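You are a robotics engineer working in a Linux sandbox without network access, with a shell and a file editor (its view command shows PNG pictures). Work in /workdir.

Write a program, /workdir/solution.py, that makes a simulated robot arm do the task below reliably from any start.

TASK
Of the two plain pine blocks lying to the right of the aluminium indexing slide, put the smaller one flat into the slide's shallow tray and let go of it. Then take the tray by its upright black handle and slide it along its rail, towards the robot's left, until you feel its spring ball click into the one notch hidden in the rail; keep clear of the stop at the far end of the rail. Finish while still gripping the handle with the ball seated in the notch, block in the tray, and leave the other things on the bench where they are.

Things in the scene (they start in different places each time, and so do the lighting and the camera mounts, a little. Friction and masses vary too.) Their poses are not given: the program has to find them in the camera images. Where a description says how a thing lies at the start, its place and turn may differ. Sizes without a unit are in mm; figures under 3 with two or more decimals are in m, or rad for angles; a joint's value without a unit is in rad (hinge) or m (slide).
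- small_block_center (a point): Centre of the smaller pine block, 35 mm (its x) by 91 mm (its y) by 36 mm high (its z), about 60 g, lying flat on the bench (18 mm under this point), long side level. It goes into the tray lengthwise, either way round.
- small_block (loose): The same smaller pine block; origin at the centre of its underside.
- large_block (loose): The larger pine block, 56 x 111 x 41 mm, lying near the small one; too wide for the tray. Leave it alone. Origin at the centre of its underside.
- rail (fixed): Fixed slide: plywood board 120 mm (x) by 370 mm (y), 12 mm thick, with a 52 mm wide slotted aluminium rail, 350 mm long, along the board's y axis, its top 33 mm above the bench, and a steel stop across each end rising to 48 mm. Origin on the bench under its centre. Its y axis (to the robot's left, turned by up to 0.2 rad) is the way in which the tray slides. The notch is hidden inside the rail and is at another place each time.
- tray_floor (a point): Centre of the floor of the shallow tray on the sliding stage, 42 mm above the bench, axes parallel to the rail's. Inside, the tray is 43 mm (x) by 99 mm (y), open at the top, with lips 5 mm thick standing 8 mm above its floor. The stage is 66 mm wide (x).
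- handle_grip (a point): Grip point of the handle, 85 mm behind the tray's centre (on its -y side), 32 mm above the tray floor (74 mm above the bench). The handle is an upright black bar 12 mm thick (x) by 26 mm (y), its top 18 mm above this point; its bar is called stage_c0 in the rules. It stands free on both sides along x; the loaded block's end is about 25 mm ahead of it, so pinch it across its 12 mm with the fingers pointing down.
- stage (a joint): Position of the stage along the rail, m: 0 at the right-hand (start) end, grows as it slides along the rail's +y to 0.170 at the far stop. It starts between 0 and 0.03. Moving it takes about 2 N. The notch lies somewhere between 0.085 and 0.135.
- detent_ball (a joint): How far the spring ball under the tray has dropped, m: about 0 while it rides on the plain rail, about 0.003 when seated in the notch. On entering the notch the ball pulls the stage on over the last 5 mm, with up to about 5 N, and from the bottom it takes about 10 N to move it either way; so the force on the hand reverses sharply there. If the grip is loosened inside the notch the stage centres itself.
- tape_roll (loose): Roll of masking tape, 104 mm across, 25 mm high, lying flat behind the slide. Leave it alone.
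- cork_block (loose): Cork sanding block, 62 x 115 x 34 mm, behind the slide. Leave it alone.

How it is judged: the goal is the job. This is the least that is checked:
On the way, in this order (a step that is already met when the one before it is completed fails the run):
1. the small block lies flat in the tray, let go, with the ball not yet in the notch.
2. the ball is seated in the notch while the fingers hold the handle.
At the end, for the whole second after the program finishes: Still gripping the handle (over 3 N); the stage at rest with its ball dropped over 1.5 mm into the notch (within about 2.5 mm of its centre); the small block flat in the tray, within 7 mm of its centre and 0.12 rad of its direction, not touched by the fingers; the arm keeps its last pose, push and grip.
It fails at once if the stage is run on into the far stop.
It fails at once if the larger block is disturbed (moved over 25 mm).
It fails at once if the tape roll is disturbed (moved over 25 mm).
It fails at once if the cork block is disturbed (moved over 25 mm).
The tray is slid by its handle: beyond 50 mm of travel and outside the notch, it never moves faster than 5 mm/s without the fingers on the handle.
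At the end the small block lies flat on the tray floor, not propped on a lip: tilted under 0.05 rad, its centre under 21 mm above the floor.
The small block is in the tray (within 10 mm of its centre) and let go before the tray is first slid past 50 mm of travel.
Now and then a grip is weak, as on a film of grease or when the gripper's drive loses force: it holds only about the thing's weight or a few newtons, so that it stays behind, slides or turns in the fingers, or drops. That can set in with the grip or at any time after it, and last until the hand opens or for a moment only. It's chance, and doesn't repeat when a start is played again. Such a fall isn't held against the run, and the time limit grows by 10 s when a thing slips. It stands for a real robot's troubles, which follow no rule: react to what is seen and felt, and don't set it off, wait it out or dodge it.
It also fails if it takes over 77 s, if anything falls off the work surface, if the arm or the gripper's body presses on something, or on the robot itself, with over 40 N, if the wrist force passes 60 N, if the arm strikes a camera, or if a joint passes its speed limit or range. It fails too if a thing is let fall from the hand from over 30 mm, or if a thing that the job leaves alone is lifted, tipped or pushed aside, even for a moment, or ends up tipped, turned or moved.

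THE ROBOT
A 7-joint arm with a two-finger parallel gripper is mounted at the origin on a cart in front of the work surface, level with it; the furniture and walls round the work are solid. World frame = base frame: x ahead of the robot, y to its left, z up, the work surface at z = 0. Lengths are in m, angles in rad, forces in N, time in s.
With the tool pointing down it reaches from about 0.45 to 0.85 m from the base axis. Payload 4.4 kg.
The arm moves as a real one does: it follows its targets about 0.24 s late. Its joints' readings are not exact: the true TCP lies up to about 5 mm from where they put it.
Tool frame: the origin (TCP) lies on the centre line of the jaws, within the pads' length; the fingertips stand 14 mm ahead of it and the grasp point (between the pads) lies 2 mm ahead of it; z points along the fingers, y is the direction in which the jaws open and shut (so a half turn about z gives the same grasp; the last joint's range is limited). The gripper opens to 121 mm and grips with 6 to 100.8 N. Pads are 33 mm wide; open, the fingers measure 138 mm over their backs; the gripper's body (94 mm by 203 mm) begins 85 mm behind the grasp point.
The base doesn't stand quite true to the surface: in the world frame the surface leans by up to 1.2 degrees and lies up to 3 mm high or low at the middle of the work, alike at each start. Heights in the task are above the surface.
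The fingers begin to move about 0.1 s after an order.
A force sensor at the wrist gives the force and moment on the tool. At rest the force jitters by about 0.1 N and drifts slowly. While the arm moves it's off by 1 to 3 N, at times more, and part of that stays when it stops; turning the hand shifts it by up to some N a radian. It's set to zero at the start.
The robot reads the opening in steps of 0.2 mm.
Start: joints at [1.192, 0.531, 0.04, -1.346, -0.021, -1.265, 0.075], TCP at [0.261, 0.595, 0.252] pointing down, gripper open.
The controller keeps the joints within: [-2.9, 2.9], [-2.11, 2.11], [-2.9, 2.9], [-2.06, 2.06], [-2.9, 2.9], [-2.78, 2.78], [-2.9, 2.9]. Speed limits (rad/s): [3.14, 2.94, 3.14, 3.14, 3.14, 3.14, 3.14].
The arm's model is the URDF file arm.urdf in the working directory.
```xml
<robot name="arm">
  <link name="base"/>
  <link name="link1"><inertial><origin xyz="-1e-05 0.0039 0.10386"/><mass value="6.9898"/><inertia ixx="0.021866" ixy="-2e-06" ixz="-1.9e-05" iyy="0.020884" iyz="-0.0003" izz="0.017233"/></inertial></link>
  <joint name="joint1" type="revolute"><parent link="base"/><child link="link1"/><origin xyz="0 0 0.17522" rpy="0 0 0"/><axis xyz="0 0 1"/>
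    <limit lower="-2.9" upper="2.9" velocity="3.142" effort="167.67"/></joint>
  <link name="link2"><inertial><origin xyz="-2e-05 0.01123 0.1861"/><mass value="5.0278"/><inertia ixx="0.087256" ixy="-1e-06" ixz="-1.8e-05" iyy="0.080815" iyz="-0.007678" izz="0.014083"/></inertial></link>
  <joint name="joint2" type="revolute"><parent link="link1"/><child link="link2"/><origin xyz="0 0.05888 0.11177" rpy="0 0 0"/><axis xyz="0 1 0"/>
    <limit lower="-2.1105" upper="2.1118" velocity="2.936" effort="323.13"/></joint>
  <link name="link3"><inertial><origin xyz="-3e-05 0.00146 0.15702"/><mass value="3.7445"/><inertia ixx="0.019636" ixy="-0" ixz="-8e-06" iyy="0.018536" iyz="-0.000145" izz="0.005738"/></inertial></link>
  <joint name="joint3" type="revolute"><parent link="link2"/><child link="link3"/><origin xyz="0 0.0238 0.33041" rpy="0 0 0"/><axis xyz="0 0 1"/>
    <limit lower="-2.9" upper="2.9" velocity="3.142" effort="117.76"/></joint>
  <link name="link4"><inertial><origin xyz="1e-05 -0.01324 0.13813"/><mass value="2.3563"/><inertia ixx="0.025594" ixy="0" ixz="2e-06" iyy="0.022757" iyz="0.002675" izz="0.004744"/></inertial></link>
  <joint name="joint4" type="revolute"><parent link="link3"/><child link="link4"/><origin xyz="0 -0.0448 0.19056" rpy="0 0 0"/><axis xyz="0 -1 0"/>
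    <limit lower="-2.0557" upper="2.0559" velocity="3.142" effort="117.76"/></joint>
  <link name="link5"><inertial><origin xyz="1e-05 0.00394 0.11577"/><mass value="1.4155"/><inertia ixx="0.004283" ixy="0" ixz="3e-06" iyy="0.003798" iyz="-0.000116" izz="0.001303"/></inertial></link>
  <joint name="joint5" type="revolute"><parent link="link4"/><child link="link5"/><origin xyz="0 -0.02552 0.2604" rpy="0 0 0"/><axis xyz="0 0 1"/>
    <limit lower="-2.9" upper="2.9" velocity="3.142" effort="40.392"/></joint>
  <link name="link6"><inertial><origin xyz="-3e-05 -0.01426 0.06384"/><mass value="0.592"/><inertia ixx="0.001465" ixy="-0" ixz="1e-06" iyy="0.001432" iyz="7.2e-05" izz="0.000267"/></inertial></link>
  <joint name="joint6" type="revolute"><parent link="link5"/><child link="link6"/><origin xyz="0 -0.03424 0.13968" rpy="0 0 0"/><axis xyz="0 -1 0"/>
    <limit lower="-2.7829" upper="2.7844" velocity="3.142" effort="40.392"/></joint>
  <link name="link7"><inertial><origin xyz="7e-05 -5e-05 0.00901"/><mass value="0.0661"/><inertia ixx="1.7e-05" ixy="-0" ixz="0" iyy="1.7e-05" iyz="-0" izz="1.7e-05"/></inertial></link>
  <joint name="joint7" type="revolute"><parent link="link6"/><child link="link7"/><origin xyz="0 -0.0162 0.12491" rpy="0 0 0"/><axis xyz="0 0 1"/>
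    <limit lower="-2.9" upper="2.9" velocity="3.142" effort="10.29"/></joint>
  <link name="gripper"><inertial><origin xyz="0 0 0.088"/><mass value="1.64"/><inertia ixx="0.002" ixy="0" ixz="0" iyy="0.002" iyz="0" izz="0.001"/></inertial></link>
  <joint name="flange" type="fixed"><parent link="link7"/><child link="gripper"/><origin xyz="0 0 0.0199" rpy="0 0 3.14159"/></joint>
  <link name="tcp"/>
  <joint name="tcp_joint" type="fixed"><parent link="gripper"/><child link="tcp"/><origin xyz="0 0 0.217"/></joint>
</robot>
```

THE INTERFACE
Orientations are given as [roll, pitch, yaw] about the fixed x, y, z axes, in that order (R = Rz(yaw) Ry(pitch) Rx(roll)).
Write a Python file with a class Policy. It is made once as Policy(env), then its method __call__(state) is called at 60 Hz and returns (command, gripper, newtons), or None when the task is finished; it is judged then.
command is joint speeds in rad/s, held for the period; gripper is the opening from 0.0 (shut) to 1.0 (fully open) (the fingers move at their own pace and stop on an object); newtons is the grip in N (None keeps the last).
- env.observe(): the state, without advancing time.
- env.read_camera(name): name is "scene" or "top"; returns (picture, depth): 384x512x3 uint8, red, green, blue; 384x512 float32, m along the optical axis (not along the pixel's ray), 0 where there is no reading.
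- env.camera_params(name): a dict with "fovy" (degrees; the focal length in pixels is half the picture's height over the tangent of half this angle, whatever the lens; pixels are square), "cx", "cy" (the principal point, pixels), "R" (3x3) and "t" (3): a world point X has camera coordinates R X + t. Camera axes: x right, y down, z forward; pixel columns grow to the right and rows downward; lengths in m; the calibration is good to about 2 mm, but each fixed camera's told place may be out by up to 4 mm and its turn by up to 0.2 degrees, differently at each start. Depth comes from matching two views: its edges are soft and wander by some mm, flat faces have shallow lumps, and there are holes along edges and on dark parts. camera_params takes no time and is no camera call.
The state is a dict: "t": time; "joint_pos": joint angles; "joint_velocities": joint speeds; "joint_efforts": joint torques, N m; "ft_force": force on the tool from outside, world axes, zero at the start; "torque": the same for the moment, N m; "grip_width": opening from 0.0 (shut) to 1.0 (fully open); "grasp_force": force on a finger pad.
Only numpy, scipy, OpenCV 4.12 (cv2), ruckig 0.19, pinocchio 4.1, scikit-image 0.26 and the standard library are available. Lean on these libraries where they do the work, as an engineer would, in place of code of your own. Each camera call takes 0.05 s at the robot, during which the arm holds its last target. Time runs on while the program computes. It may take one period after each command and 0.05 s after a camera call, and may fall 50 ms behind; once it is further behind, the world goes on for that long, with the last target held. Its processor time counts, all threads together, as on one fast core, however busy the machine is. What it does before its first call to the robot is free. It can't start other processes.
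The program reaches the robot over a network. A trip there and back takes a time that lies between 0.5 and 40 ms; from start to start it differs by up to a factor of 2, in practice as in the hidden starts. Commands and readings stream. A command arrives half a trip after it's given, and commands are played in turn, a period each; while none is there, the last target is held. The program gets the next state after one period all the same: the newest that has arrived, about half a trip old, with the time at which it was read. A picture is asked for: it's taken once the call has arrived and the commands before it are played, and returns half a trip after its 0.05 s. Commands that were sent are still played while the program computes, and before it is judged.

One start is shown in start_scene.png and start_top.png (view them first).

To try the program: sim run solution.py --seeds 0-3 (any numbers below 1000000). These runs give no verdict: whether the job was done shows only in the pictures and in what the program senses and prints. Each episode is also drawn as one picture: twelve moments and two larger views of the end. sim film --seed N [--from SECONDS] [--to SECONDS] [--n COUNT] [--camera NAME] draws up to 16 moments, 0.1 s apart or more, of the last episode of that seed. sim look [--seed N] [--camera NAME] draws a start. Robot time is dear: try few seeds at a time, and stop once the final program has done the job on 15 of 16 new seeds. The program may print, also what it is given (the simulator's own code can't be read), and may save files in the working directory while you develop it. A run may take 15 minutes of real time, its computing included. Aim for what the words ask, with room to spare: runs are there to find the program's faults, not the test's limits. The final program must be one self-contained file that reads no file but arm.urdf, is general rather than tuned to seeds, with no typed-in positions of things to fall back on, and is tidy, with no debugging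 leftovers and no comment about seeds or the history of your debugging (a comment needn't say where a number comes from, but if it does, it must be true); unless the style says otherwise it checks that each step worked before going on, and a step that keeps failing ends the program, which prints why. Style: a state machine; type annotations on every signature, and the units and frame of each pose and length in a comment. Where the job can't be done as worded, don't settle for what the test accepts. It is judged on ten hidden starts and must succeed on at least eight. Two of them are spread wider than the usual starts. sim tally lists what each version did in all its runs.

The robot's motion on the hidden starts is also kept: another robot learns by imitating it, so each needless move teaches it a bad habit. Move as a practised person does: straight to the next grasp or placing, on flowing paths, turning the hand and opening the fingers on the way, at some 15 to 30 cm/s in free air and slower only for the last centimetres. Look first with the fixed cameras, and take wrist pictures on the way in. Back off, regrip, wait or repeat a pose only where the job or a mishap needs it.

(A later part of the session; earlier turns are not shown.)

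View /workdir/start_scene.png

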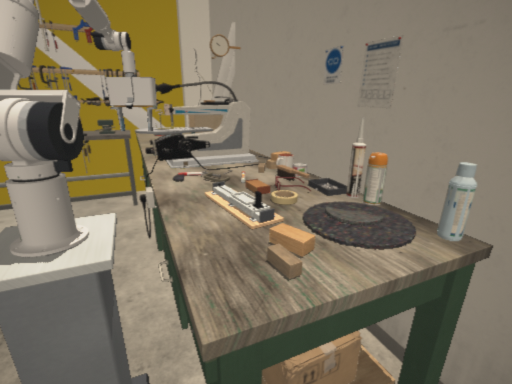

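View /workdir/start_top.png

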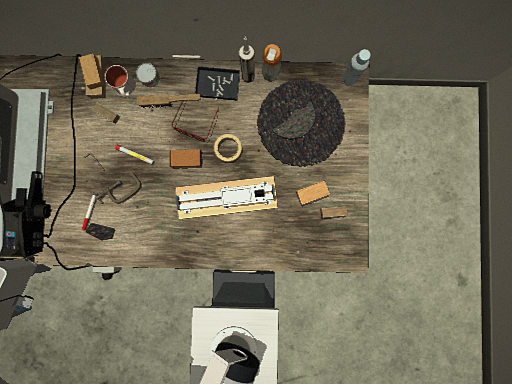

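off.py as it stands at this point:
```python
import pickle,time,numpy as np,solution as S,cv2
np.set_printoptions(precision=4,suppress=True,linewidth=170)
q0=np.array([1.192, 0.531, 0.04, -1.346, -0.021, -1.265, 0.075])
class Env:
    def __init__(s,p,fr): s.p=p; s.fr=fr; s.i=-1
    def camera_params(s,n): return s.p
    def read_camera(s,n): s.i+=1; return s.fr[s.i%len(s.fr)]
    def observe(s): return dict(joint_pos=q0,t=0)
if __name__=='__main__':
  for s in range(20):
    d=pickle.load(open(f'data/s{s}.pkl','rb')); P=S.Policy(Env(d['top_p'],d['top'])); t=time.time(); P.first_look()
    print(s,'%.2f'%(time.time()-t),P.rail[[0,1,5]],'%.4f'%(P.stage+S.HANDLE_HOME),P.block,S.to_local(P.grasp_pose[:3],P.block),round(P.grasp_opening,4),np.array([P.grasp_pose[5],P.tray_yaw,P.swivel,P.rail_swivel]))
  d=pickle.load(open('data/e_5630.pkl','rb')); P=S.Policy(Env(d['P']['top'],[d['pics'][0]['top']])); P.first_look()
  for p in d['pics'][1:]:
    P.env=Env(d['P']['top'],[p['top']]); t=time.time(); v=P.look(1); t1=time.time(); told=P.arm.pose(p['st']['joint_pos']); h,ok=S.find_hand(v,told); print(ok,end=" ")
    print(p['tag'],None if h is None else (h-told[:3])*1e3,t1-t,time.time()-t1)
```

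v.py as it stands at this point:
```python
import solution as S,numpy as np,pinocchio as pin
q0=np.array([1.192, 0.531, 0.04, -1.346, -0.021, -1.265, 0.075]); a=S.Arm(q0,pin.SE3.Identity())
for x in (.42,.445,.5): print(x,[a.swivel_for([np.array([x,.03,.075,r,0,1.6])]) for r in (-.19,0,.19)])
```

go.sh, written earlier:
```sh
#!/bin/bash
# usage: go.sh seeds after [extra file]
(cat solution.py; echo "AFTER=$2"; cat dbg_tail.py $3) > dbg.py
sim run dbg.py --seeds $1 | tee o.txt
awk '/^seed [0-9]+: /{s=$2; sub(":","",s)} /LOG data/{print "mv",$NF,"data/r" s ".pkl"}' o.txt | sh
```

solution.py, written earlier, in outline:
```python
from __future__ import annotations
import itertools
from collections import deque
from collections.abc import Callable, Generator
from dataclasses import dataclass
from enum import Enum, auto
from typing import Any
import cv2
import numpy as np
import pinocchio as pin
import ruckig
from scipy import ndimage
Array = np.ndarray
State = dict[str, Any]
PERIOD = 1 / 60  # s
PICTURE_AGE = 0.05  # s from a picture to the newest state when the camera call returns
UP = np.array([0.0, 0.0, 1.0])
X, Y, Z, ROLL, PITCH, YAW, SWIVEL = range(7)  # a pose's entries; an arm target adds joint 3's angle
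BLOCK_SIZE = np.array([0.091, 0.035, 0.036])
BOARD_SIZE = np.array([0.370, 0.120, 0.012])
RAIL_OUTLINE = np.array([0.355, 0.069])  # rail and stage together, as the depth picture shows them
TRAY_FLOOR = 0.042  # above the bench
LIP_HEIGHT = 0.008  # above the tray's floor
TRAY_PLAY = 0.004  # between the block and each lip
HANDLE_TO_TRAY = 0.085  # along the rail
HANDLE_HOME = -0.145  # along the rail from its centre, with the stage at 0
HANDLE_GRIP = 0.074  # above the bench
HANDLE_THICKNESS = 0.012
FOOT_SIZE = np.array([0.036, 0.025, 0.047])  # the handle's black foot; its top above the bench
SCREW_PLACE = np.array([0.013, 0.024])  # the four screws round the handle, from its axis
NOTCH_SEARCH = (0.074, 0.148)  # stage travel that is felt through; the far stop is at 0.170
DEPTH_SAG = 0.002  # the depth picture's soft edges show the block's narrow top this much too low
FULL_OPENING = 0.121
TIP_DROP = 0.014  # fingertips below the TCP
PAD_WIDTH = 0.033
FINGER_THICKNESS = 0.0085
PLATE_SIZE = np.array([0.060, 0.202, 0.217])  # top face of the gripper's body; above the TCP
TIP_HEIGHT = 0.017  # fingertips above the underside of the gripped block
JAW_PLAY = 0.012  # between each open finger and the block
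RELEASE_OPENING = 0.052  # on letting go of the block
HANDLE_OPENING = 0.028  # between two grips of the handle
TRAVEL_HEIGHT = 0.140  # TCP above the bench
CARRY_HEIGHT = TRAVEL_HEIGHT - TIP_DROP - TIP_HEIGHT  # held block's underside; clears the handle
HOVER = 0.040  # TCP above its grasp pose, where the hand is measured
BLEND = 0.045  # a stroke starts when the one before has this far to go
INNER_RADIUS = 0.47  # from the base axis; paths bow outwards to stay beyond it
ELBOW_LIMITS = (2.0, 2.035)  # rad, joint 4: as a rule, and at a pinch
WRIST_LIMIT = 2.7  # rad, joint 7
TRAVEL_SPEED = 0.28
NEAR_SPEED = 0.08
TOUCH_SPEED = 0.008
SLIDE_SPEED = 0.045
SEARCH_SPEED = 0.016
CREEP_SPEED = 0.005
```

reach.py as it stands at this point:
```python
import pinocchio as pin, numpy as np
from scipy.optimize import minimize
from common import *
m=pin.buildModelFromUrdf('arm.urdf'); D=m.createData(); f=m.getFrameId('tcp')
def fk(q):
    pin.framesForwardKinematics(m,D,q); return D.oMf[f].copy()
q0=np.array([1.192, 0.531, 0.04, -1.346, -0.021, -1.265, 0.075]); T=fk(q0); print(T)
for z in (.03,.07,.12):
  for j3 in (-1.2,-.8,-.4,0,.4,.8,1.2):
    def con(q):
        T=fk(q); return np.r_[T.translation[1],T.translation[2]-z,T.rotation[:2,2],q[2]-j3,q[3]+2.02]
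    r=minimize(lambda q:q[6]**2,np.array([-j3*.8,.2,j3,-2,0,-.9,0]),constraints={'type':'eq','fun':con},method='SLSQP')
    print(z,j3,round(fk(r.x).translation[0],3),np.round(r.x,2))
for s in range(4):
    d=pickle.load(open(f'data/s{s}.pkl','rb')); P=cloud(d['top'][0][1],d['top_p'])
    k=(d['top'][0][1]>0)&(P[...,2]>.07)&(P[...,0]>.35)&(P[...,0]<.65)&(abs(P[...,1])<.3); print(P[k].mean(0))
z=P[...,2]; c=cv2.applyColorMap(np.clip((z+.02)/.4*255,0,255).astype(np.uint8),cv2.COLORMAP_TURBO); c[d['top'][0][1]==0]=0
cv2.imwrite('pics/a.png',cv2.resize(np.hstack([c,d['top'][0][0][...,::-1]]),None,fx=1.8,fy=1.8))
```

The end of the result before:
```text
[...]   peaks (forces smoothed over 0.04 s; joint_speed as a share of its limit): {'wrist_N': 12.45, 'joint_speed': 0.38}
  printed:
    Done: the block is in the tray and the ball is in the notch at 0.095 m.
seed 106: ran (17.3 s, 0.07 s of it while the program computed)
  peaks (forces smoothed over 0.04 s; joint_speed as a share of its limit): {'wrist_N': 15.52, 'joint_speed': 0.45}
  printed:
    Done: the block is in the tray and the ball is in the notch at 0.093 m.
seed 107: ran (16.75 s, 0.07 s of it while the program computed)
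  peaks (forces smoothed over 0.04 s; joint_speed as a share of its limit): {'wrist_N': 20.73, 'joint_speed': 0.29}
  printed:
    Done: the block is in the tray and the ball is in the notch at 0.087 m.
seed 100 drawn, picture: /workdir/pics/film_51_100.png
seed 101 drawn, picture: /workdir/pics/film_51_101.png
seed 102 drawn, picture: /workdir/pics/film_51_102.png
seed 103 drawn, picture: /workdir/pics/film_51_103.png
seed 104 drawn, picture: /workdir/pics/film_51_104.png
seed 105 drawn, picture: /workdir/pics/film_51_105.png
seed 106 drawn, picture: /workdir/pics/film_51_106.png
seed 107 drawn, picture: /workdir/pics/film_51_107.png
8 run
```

```bash
cd /workdir; sim run solution.py --seeds 108-115; sim film --seed 104 --from 6 --to 13.5 --n 16; sim tally | tail -4; cat > z.py <<'E'
import cv2,glob,numpy as np
T=[]
for s in range(100,116):
    im=cv2.imread(sorted(glob.glob(f'pics/film_*_{s}.png'))[-1])[675:,600:]
    # centre the crop on the blue pads / slide
    T.append(cv2.putText(cv2.resize(im[165:285,205:335],None,fx=3.6,fy=3.6,interpolation=cv2.INTER_CUBIC),str(s),(5,22),0,.8,(0,0,255),2))
cv2.imwrite('pics/a.png',np.vstack([np.hstack(T[i:i+4]) for i in range(0,16,4)]))
E
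python3 z.py; ls pics/part*104*
```

View /workdir/pics/a.png

View /workdir/pics/film_51_104.png

```text
seed 108: ran (16.62 s, 0.05 s of it while the program computed)
  peaks (forces smoothed over 0.04 s; joint_speed as a share of its limit): {'wrist_N': 17.83, 'joint_speed': 0.31}
  printed:
    Done: the block is in the tray and the ball is in the notch at 0.087 m.
seed 109: ran (17.68 s, 0.05 s of it while the program computed)
  peaks (forces smoothed over 0.04 s; joint_speed as a share of its limit): {'wrist_N': 19.12, 'joint_speed': 0.23}
  printed:
    Done: the block is in the tray and the ball is in the notch at 0.095 m.
seed 110: ran (19.21 s, 0.07 s of it while the program computed)
  peaks (forces smoothed over 0.04 s; joint_speed as a share of its limit): {'wrist_N': 15.22, 'joint_speed': 0.18}
  printed:
    Done: the block is in the tray and the ball is in the notch at 0.128 m.
seed 111: ran (21.02 s, 0.11 s of it while the program computed)
  peaks (forces smoothed over 0.04 s; joint_speed as a share of its limit): {'wrist_N': 15.4, 'joint_speed': 0.44}
  printed:
    11.4 s: the block wasn't felt to seat in the tray; recovering.
    Done: the block is in the tray and the ball is in the notch at 0.091 m.
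seed 112: ran (19.18 s, 0.07 s of it while the program computed)
  peaks (forces smoothed over 0.04 s; joint_speed as a share of its limit): {'wrist_N': 15.65, 'joint_speed': 0.21}
  printed:
    Done: the block is in the tray and the ball is in the notch at 0.110 m.
seed 113: ran (20.62 s, 0.07 s of it while the program computed)
  peaks (forces smoothed over 0.04 s; joint_speed as a share of its limit): {'wrist_N': 15.83, 'joint_speed': 0.18}
  printed:
    Done: the block is in the tray and the ball is in the notch at 0.135 m.
seed 114: ran (19.24 s, 0.08 s of it while the program computed)
  peaks (forces smoothed over 0.04 s; joint_speed as a share of its limit): {'wrist_N': 15.35, 'joint_speed': 0.23}
  printed:
    Done: the block is in the tray and the ball is in the notch at 0.118 m.
seed 115: ran (17.54 s, 0.08 s of it while the program computed)
  peaks (forces smoothed over 0.04 s; joint_speed as a share of its limit): {'wrist_N': 17.03, 'joint_speed': 0.31}
  printed:
    Done: the block is in the tray and the ball is in the notch at 0.091 m.
seed 108 drawn, picture: /workdir/pics/film_59_108.png
seed 109 drawn, picture: /workdir/pics/film_59_109.png
seed 110 drawn, picture: /workdir/pics/film_59_110.png
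seed 111 drawn, picture: /workdir/pics/film_59_111.png
seed 112 drawn, picture: /workdir/pics/film_59_112.png
seed 113 drawn, picture: /workdir/pics/film_59_113.png
seed 114 drawn, picture: /workdir/pics/film_59_114.png
seed 115 drawn, picture: /workdir/pics/film_59_115.png
8 run
picture: /workdir/pics/part_3_104.png
version 8, dbg.py: 4 runs, on seeds 13-16; peak wrist force 19 N, highest fall 1 mm, largest shift of a thing to be left alone 0 mm
version 9, dbg.py: 3 runs, on seeds 14,16-17; peak wrist force 21 N, highest fall 1 mm, largest shift of a thing to be left alone 0 mm
version 10, dbg.py: 2 runs, on seeds 14,16; peak wrist force 20 N, highest fall 1 mm, largest shift of a thing to be left alone 0 mm
version 11, solution.py as it stands: 16 runs, on seeds 100-115; peak wrist force 21 N, highest fall 0 mm, largest shift of a thing to be left alone 0 mm
pics/part_3_104.png
```

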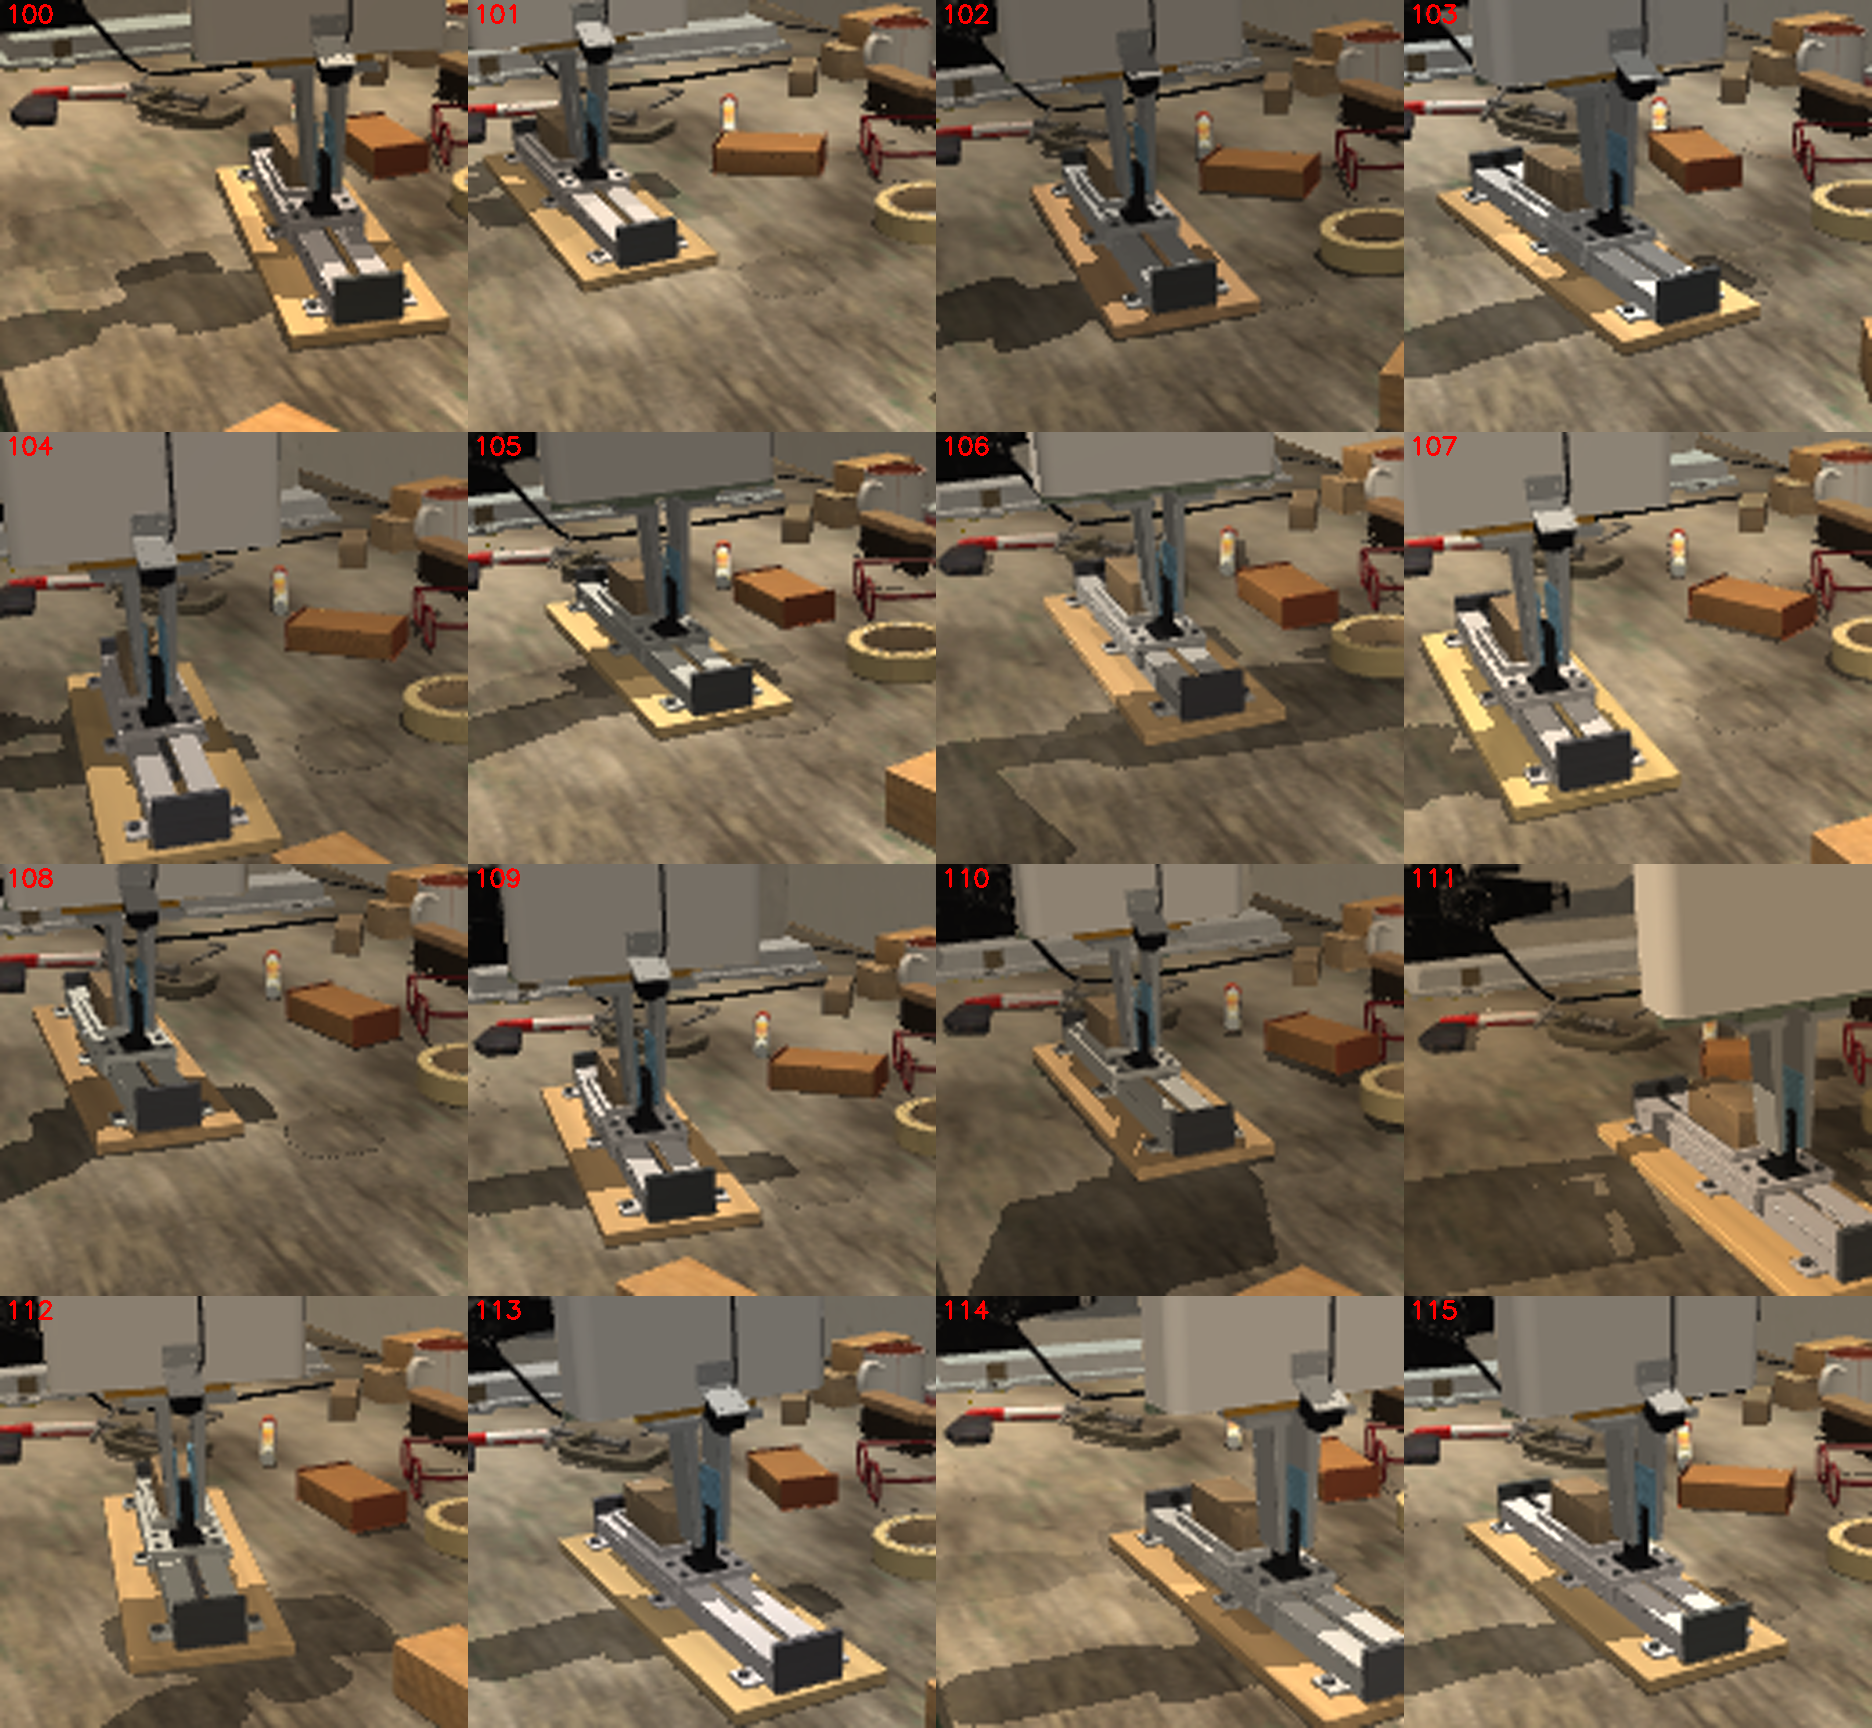

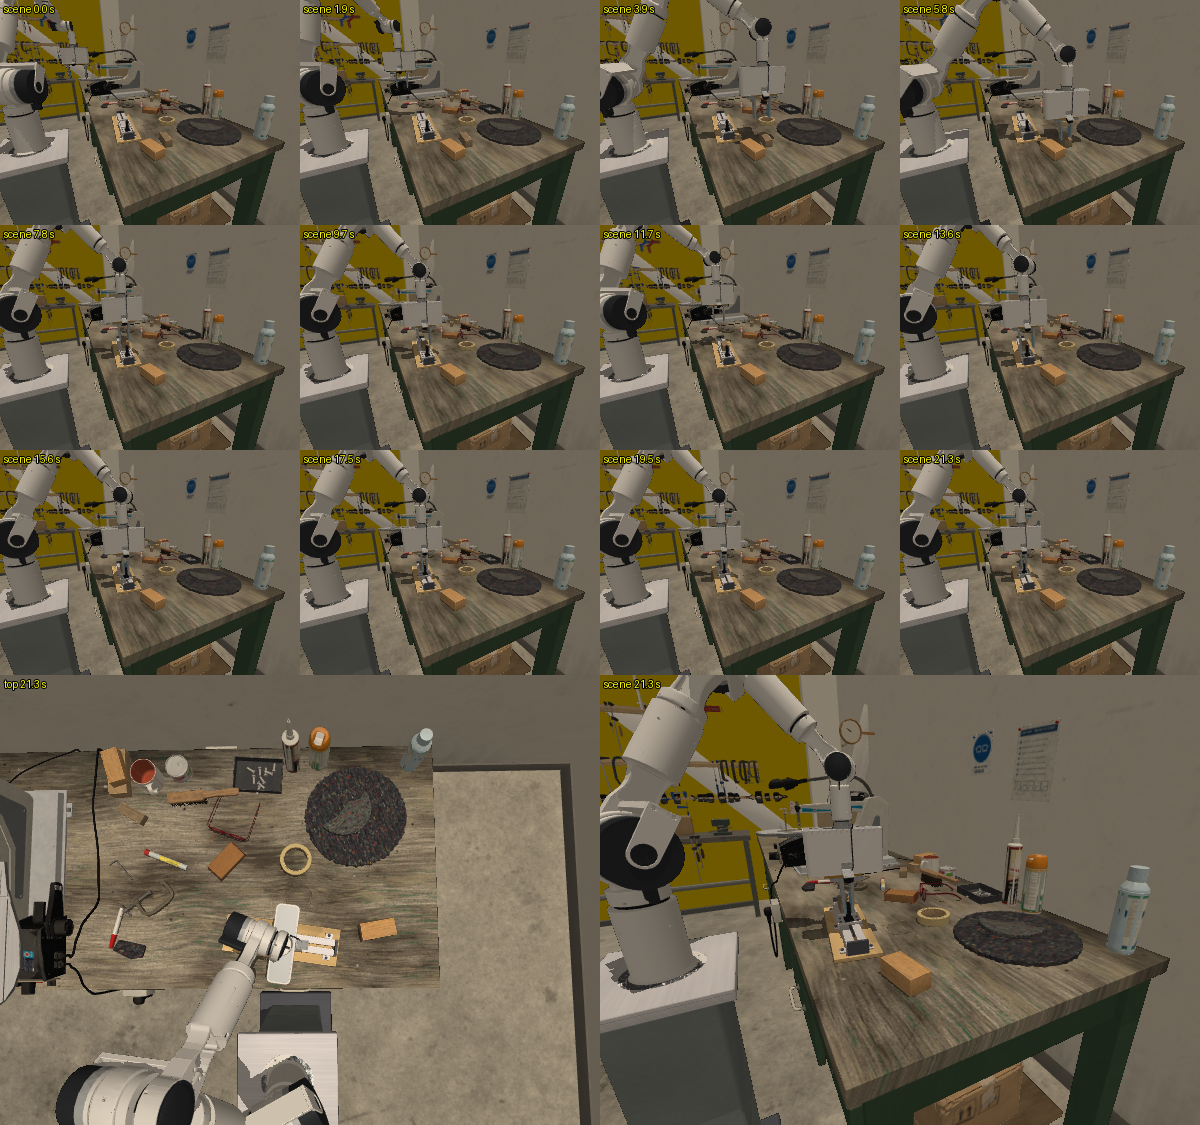

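```bash
cd /workdir; ./go.sh 104-104 0; ./go.sh 111-111 0
```

```text
seed 104: ran (18.72 s, 0.06 s of it while the program computed)
  peaks (forces smoothed over 0.04 s; joint_speed as a share of its limit): {'wrist_N': 24.13, 'joint_speed': 0.29}
  printed:
    [0.0 reach] bias [-1.2   1.17 -1.73] 
    [4.1 grasp] bias [-1.66  1.26 -0.86] 
    [5.4 carry] [7.5 place] bias [-2.12  1.33 -1.27] 
    hold [  0.16  -0.   -32.97] touch ('-0.5', array([1.79, 8.15]))
    [10.1 reach_handle] [11.2 grip_handle] [11.6 slide] [16.4 seat] Done: the block is in the tray and the ball is in the notch at 0.123 m.
    t=17.4 end force [ 0.05 -3.24  2.55] gf 35.1
    LOG data/r_1799215463_2835.pkl
seed 104 drawn, picture: /workdir/pics/film_60_104.png
1 run
seed 111: ran (20.12 s, 0.08 s of it while the program computed)
  peaks (forces smoothed over 0.04 s; joint_speed as a share of its limit): {'wrist_N': 15.22, 'joint_speed': 0.44}
  printed:
    [0.0 reach] bias [ 1.08 -1.   -1.15] 
    [4.7 grasp] bias [ 1.09 -1.   -2.76] 
    [6.0 carry] [8.4 place] bias [ 1.55 -0.97 -3.2 ] 
    hold [ -0.39   0.   -30.51] touch ('3.2', array([-16.7 ,  11.39]))
    10.5 s: the block wasn't felt to seat in the tray; recovering.
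    [10.5 survey] [13.8 reach_handle] [14.8 grip_handle] [15.2 slide] [17.8 seat] Done: the block is in the tray and the ball is in the notch at 0.091 m.
    t=18.8 end force [ 0.93 -1.05  6.13] gf 35.1
    LOG data/r_1799215492_2861.pkl
seed 111 drawn, picture: /workdir/pics/film_61_111.png
1 run
```

```bash
cd /workdir; cat > v.py <<'E'
import pickle,numpy as np,solution as S,glob
from solution import *
from off import Env
d=pickle.load(open('data/r111.pkl','rb')); P=S.Policy(Env(d['p'],[x[1] for x in d['pics'][:2]])); P.first_look(); print(P.block,P.on_bench)
print([(round(x['t'],2),round(x['grasp_force'],1)) for x in d['log'] if x['ph'] in('carry','place') and x['grasp_force']<12][:30])
o=[]
for f in sorted(glob.glob('data/s*.pkl'))+sorted(glob.glob('data/r1??.pkl')):
    d=pickle.load(open(f,'rb')); P=S.Policy(Env(d['top_p'],d['top'][:2]) if 'top' in d else Env(d['p'],[x[1] for x in d['pics'][:2]])); P.first_look(); v=P.look(2)
    a,b=np.meshgrid(np.linspace(-.03,.03,17),np.linspace(-.005,.005,3)); sp=np.c_[a.ravel(),b.ravel(),a.ravel()*0+.036]; h=v.height(to_bench(sp,P.block)); k=np.isfinite(h)
    o.append(np.polyfit(sp[k,0],h[k]+.002,1)*[1,1e3])
print(np.round(o,2).T)
E
python3 v.py
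```

```text
[ 0.5295 -0.4124  0.      0.     -0.      2.7086] True
[(9.34, 9.7), (9.36, 5.7), (9.38, 4.3), (9.39, 3.7), (9.41, 3.5), (10.41, 0.0), (10.43, 0.0), (10.44, 0.0), (10.46, 0.0), (10.47, 0.0), (10.49, 0.0), (10.51, 0.0)]
[[-0.04  0.03  0.03 -0.01  0.02 -0.02 -0.01  0.03  0.05 -0.04  0.02 -0.05  0.09 -0.02 -0.01 -0.03  0.    0.03  0.02 -0.01  0.01  0.07]
 [36.88 38.65 36.36 36.97 37.04 39.34 38.46 37.75 39.11 38.26 38.11 35.69 37.69 36.89 40.54 35.65 37.65 40.   38.25 38.61 37.48 37.65]]
```

```bash
cd /workdir; cp solution.py /tmp/before.py
sed -i "s/^DEPTH_SAG = 0.002  # .*/DEPTH_SAG = 0.002  # the depth picture shows the top of a block in the tray about this much too low/" solution.py
python3 - <<'E'
import ast
a,b=(ast.parse(open(f).read()) for f in ('/tmp/before.py','solution.py')); print('same code:',ast.dump(a)==ast.dump(b))
print('unannotated:',[n.name for n in ast.walk(b) if isinstance(n,ast.FunctionDef) and (n.returns is None or any(x.annotation is None and x.arg!='self' for x in n.args.args))])
E
grep -n -i "seed\|debug" solution.py; sim run solution.py --seeds 116-116; mkdir -p /tmp/dev; for f in *.py go.sh o.txt data __pycache__; do [ $f = solution.py ] || mv $f /tmp/dev/; done; ls; sim tally
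```

```text
same code: True
unannotated: []
seed 116: ran (19.07 s, 0.07 s of it while the program computed)
  peaks (forces smoothed over 0.04 s; joint_speed as a share of its limit): {'wrist_N': 17.24, 'joint_speed': 0.45}
  printed:
    Done: the block is in the tray and the ball is in the notch at 0.115 m.
seed 116 drawn, picture: /workdir/pics/film_62_116.png
1 run
arm.urdf
pics
solution.py
start_scene.png
start_top.png
versions 1-1: 4 runs
version 2, exp1.py: 1 runs, on seeds 0; peak wrist force 0 N, highest fall 0 mm, largest shift of a thing to be left alone 0 mm
version 3, exp1.py: 1 runs, on seeds 0; peak wrist force 57 N, highest fall 0 mm, largest shift of a thing to be left alone 0 mm
version 4, dump.py: 16 runs, on seeds 4-19; peak wrist force 0 N, highest fall 0 mm, largest shift of a thing to be left alone 0 mm
version 5, dbg.py: 4 runs, on seeds 0-3; peak wrist force 32 N, highest fall 0 mm, largest shift of a thing to be left alone 0 mm
version 6, dbg.py: 4 runs, on seeds 4-7; peak wrist force 23 N, highest fall 0 mm, largest shift of a thing to be left alone 0 mm
version 7, dbg.py: 4 runs, on seeds 8-11; peak wrist force 25 N, highest fall 89 mm, largest shift of a thing to be left alone 0 mm
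version 8, dbg.py: 4 runs, on seeds 13-16; peak wrist force 19 N, highest fall 1 mm, largest shift of a thing to be left alone 0 mm
version 9, dbg.py: 3 runs, on seeds 14,16-17; peak wrist force 21 N, highest fall 1 mm, largest shift of a thing to be left alone 0 mm
version 10, dbg.py: 2 runs, on seeds 14,16; peak wrist force 20 N, highest fall 1 mm, largest shift of a thing to be left alone 0 mm
version 11, solution.py: 16 runs, on seeds 100-115; peak wrist force 21 N, highest fall 0 mm, largest shift of a thing to be left alone 0 mm
version 12, dbg.py: 2 runs, on seeds 104,111; peak wrist force 24 N, highest fall 0 mm, largest shift of a thing to be left alone 0 mm
version 13, solution.py as it stands: 1 runs, on seeds 116; peak wrist force 17 N, highest fall 0 mm, largest shift of a thing to be left alone 0 mm
mv: cannot stat '__pycache__': No such file or directory
```

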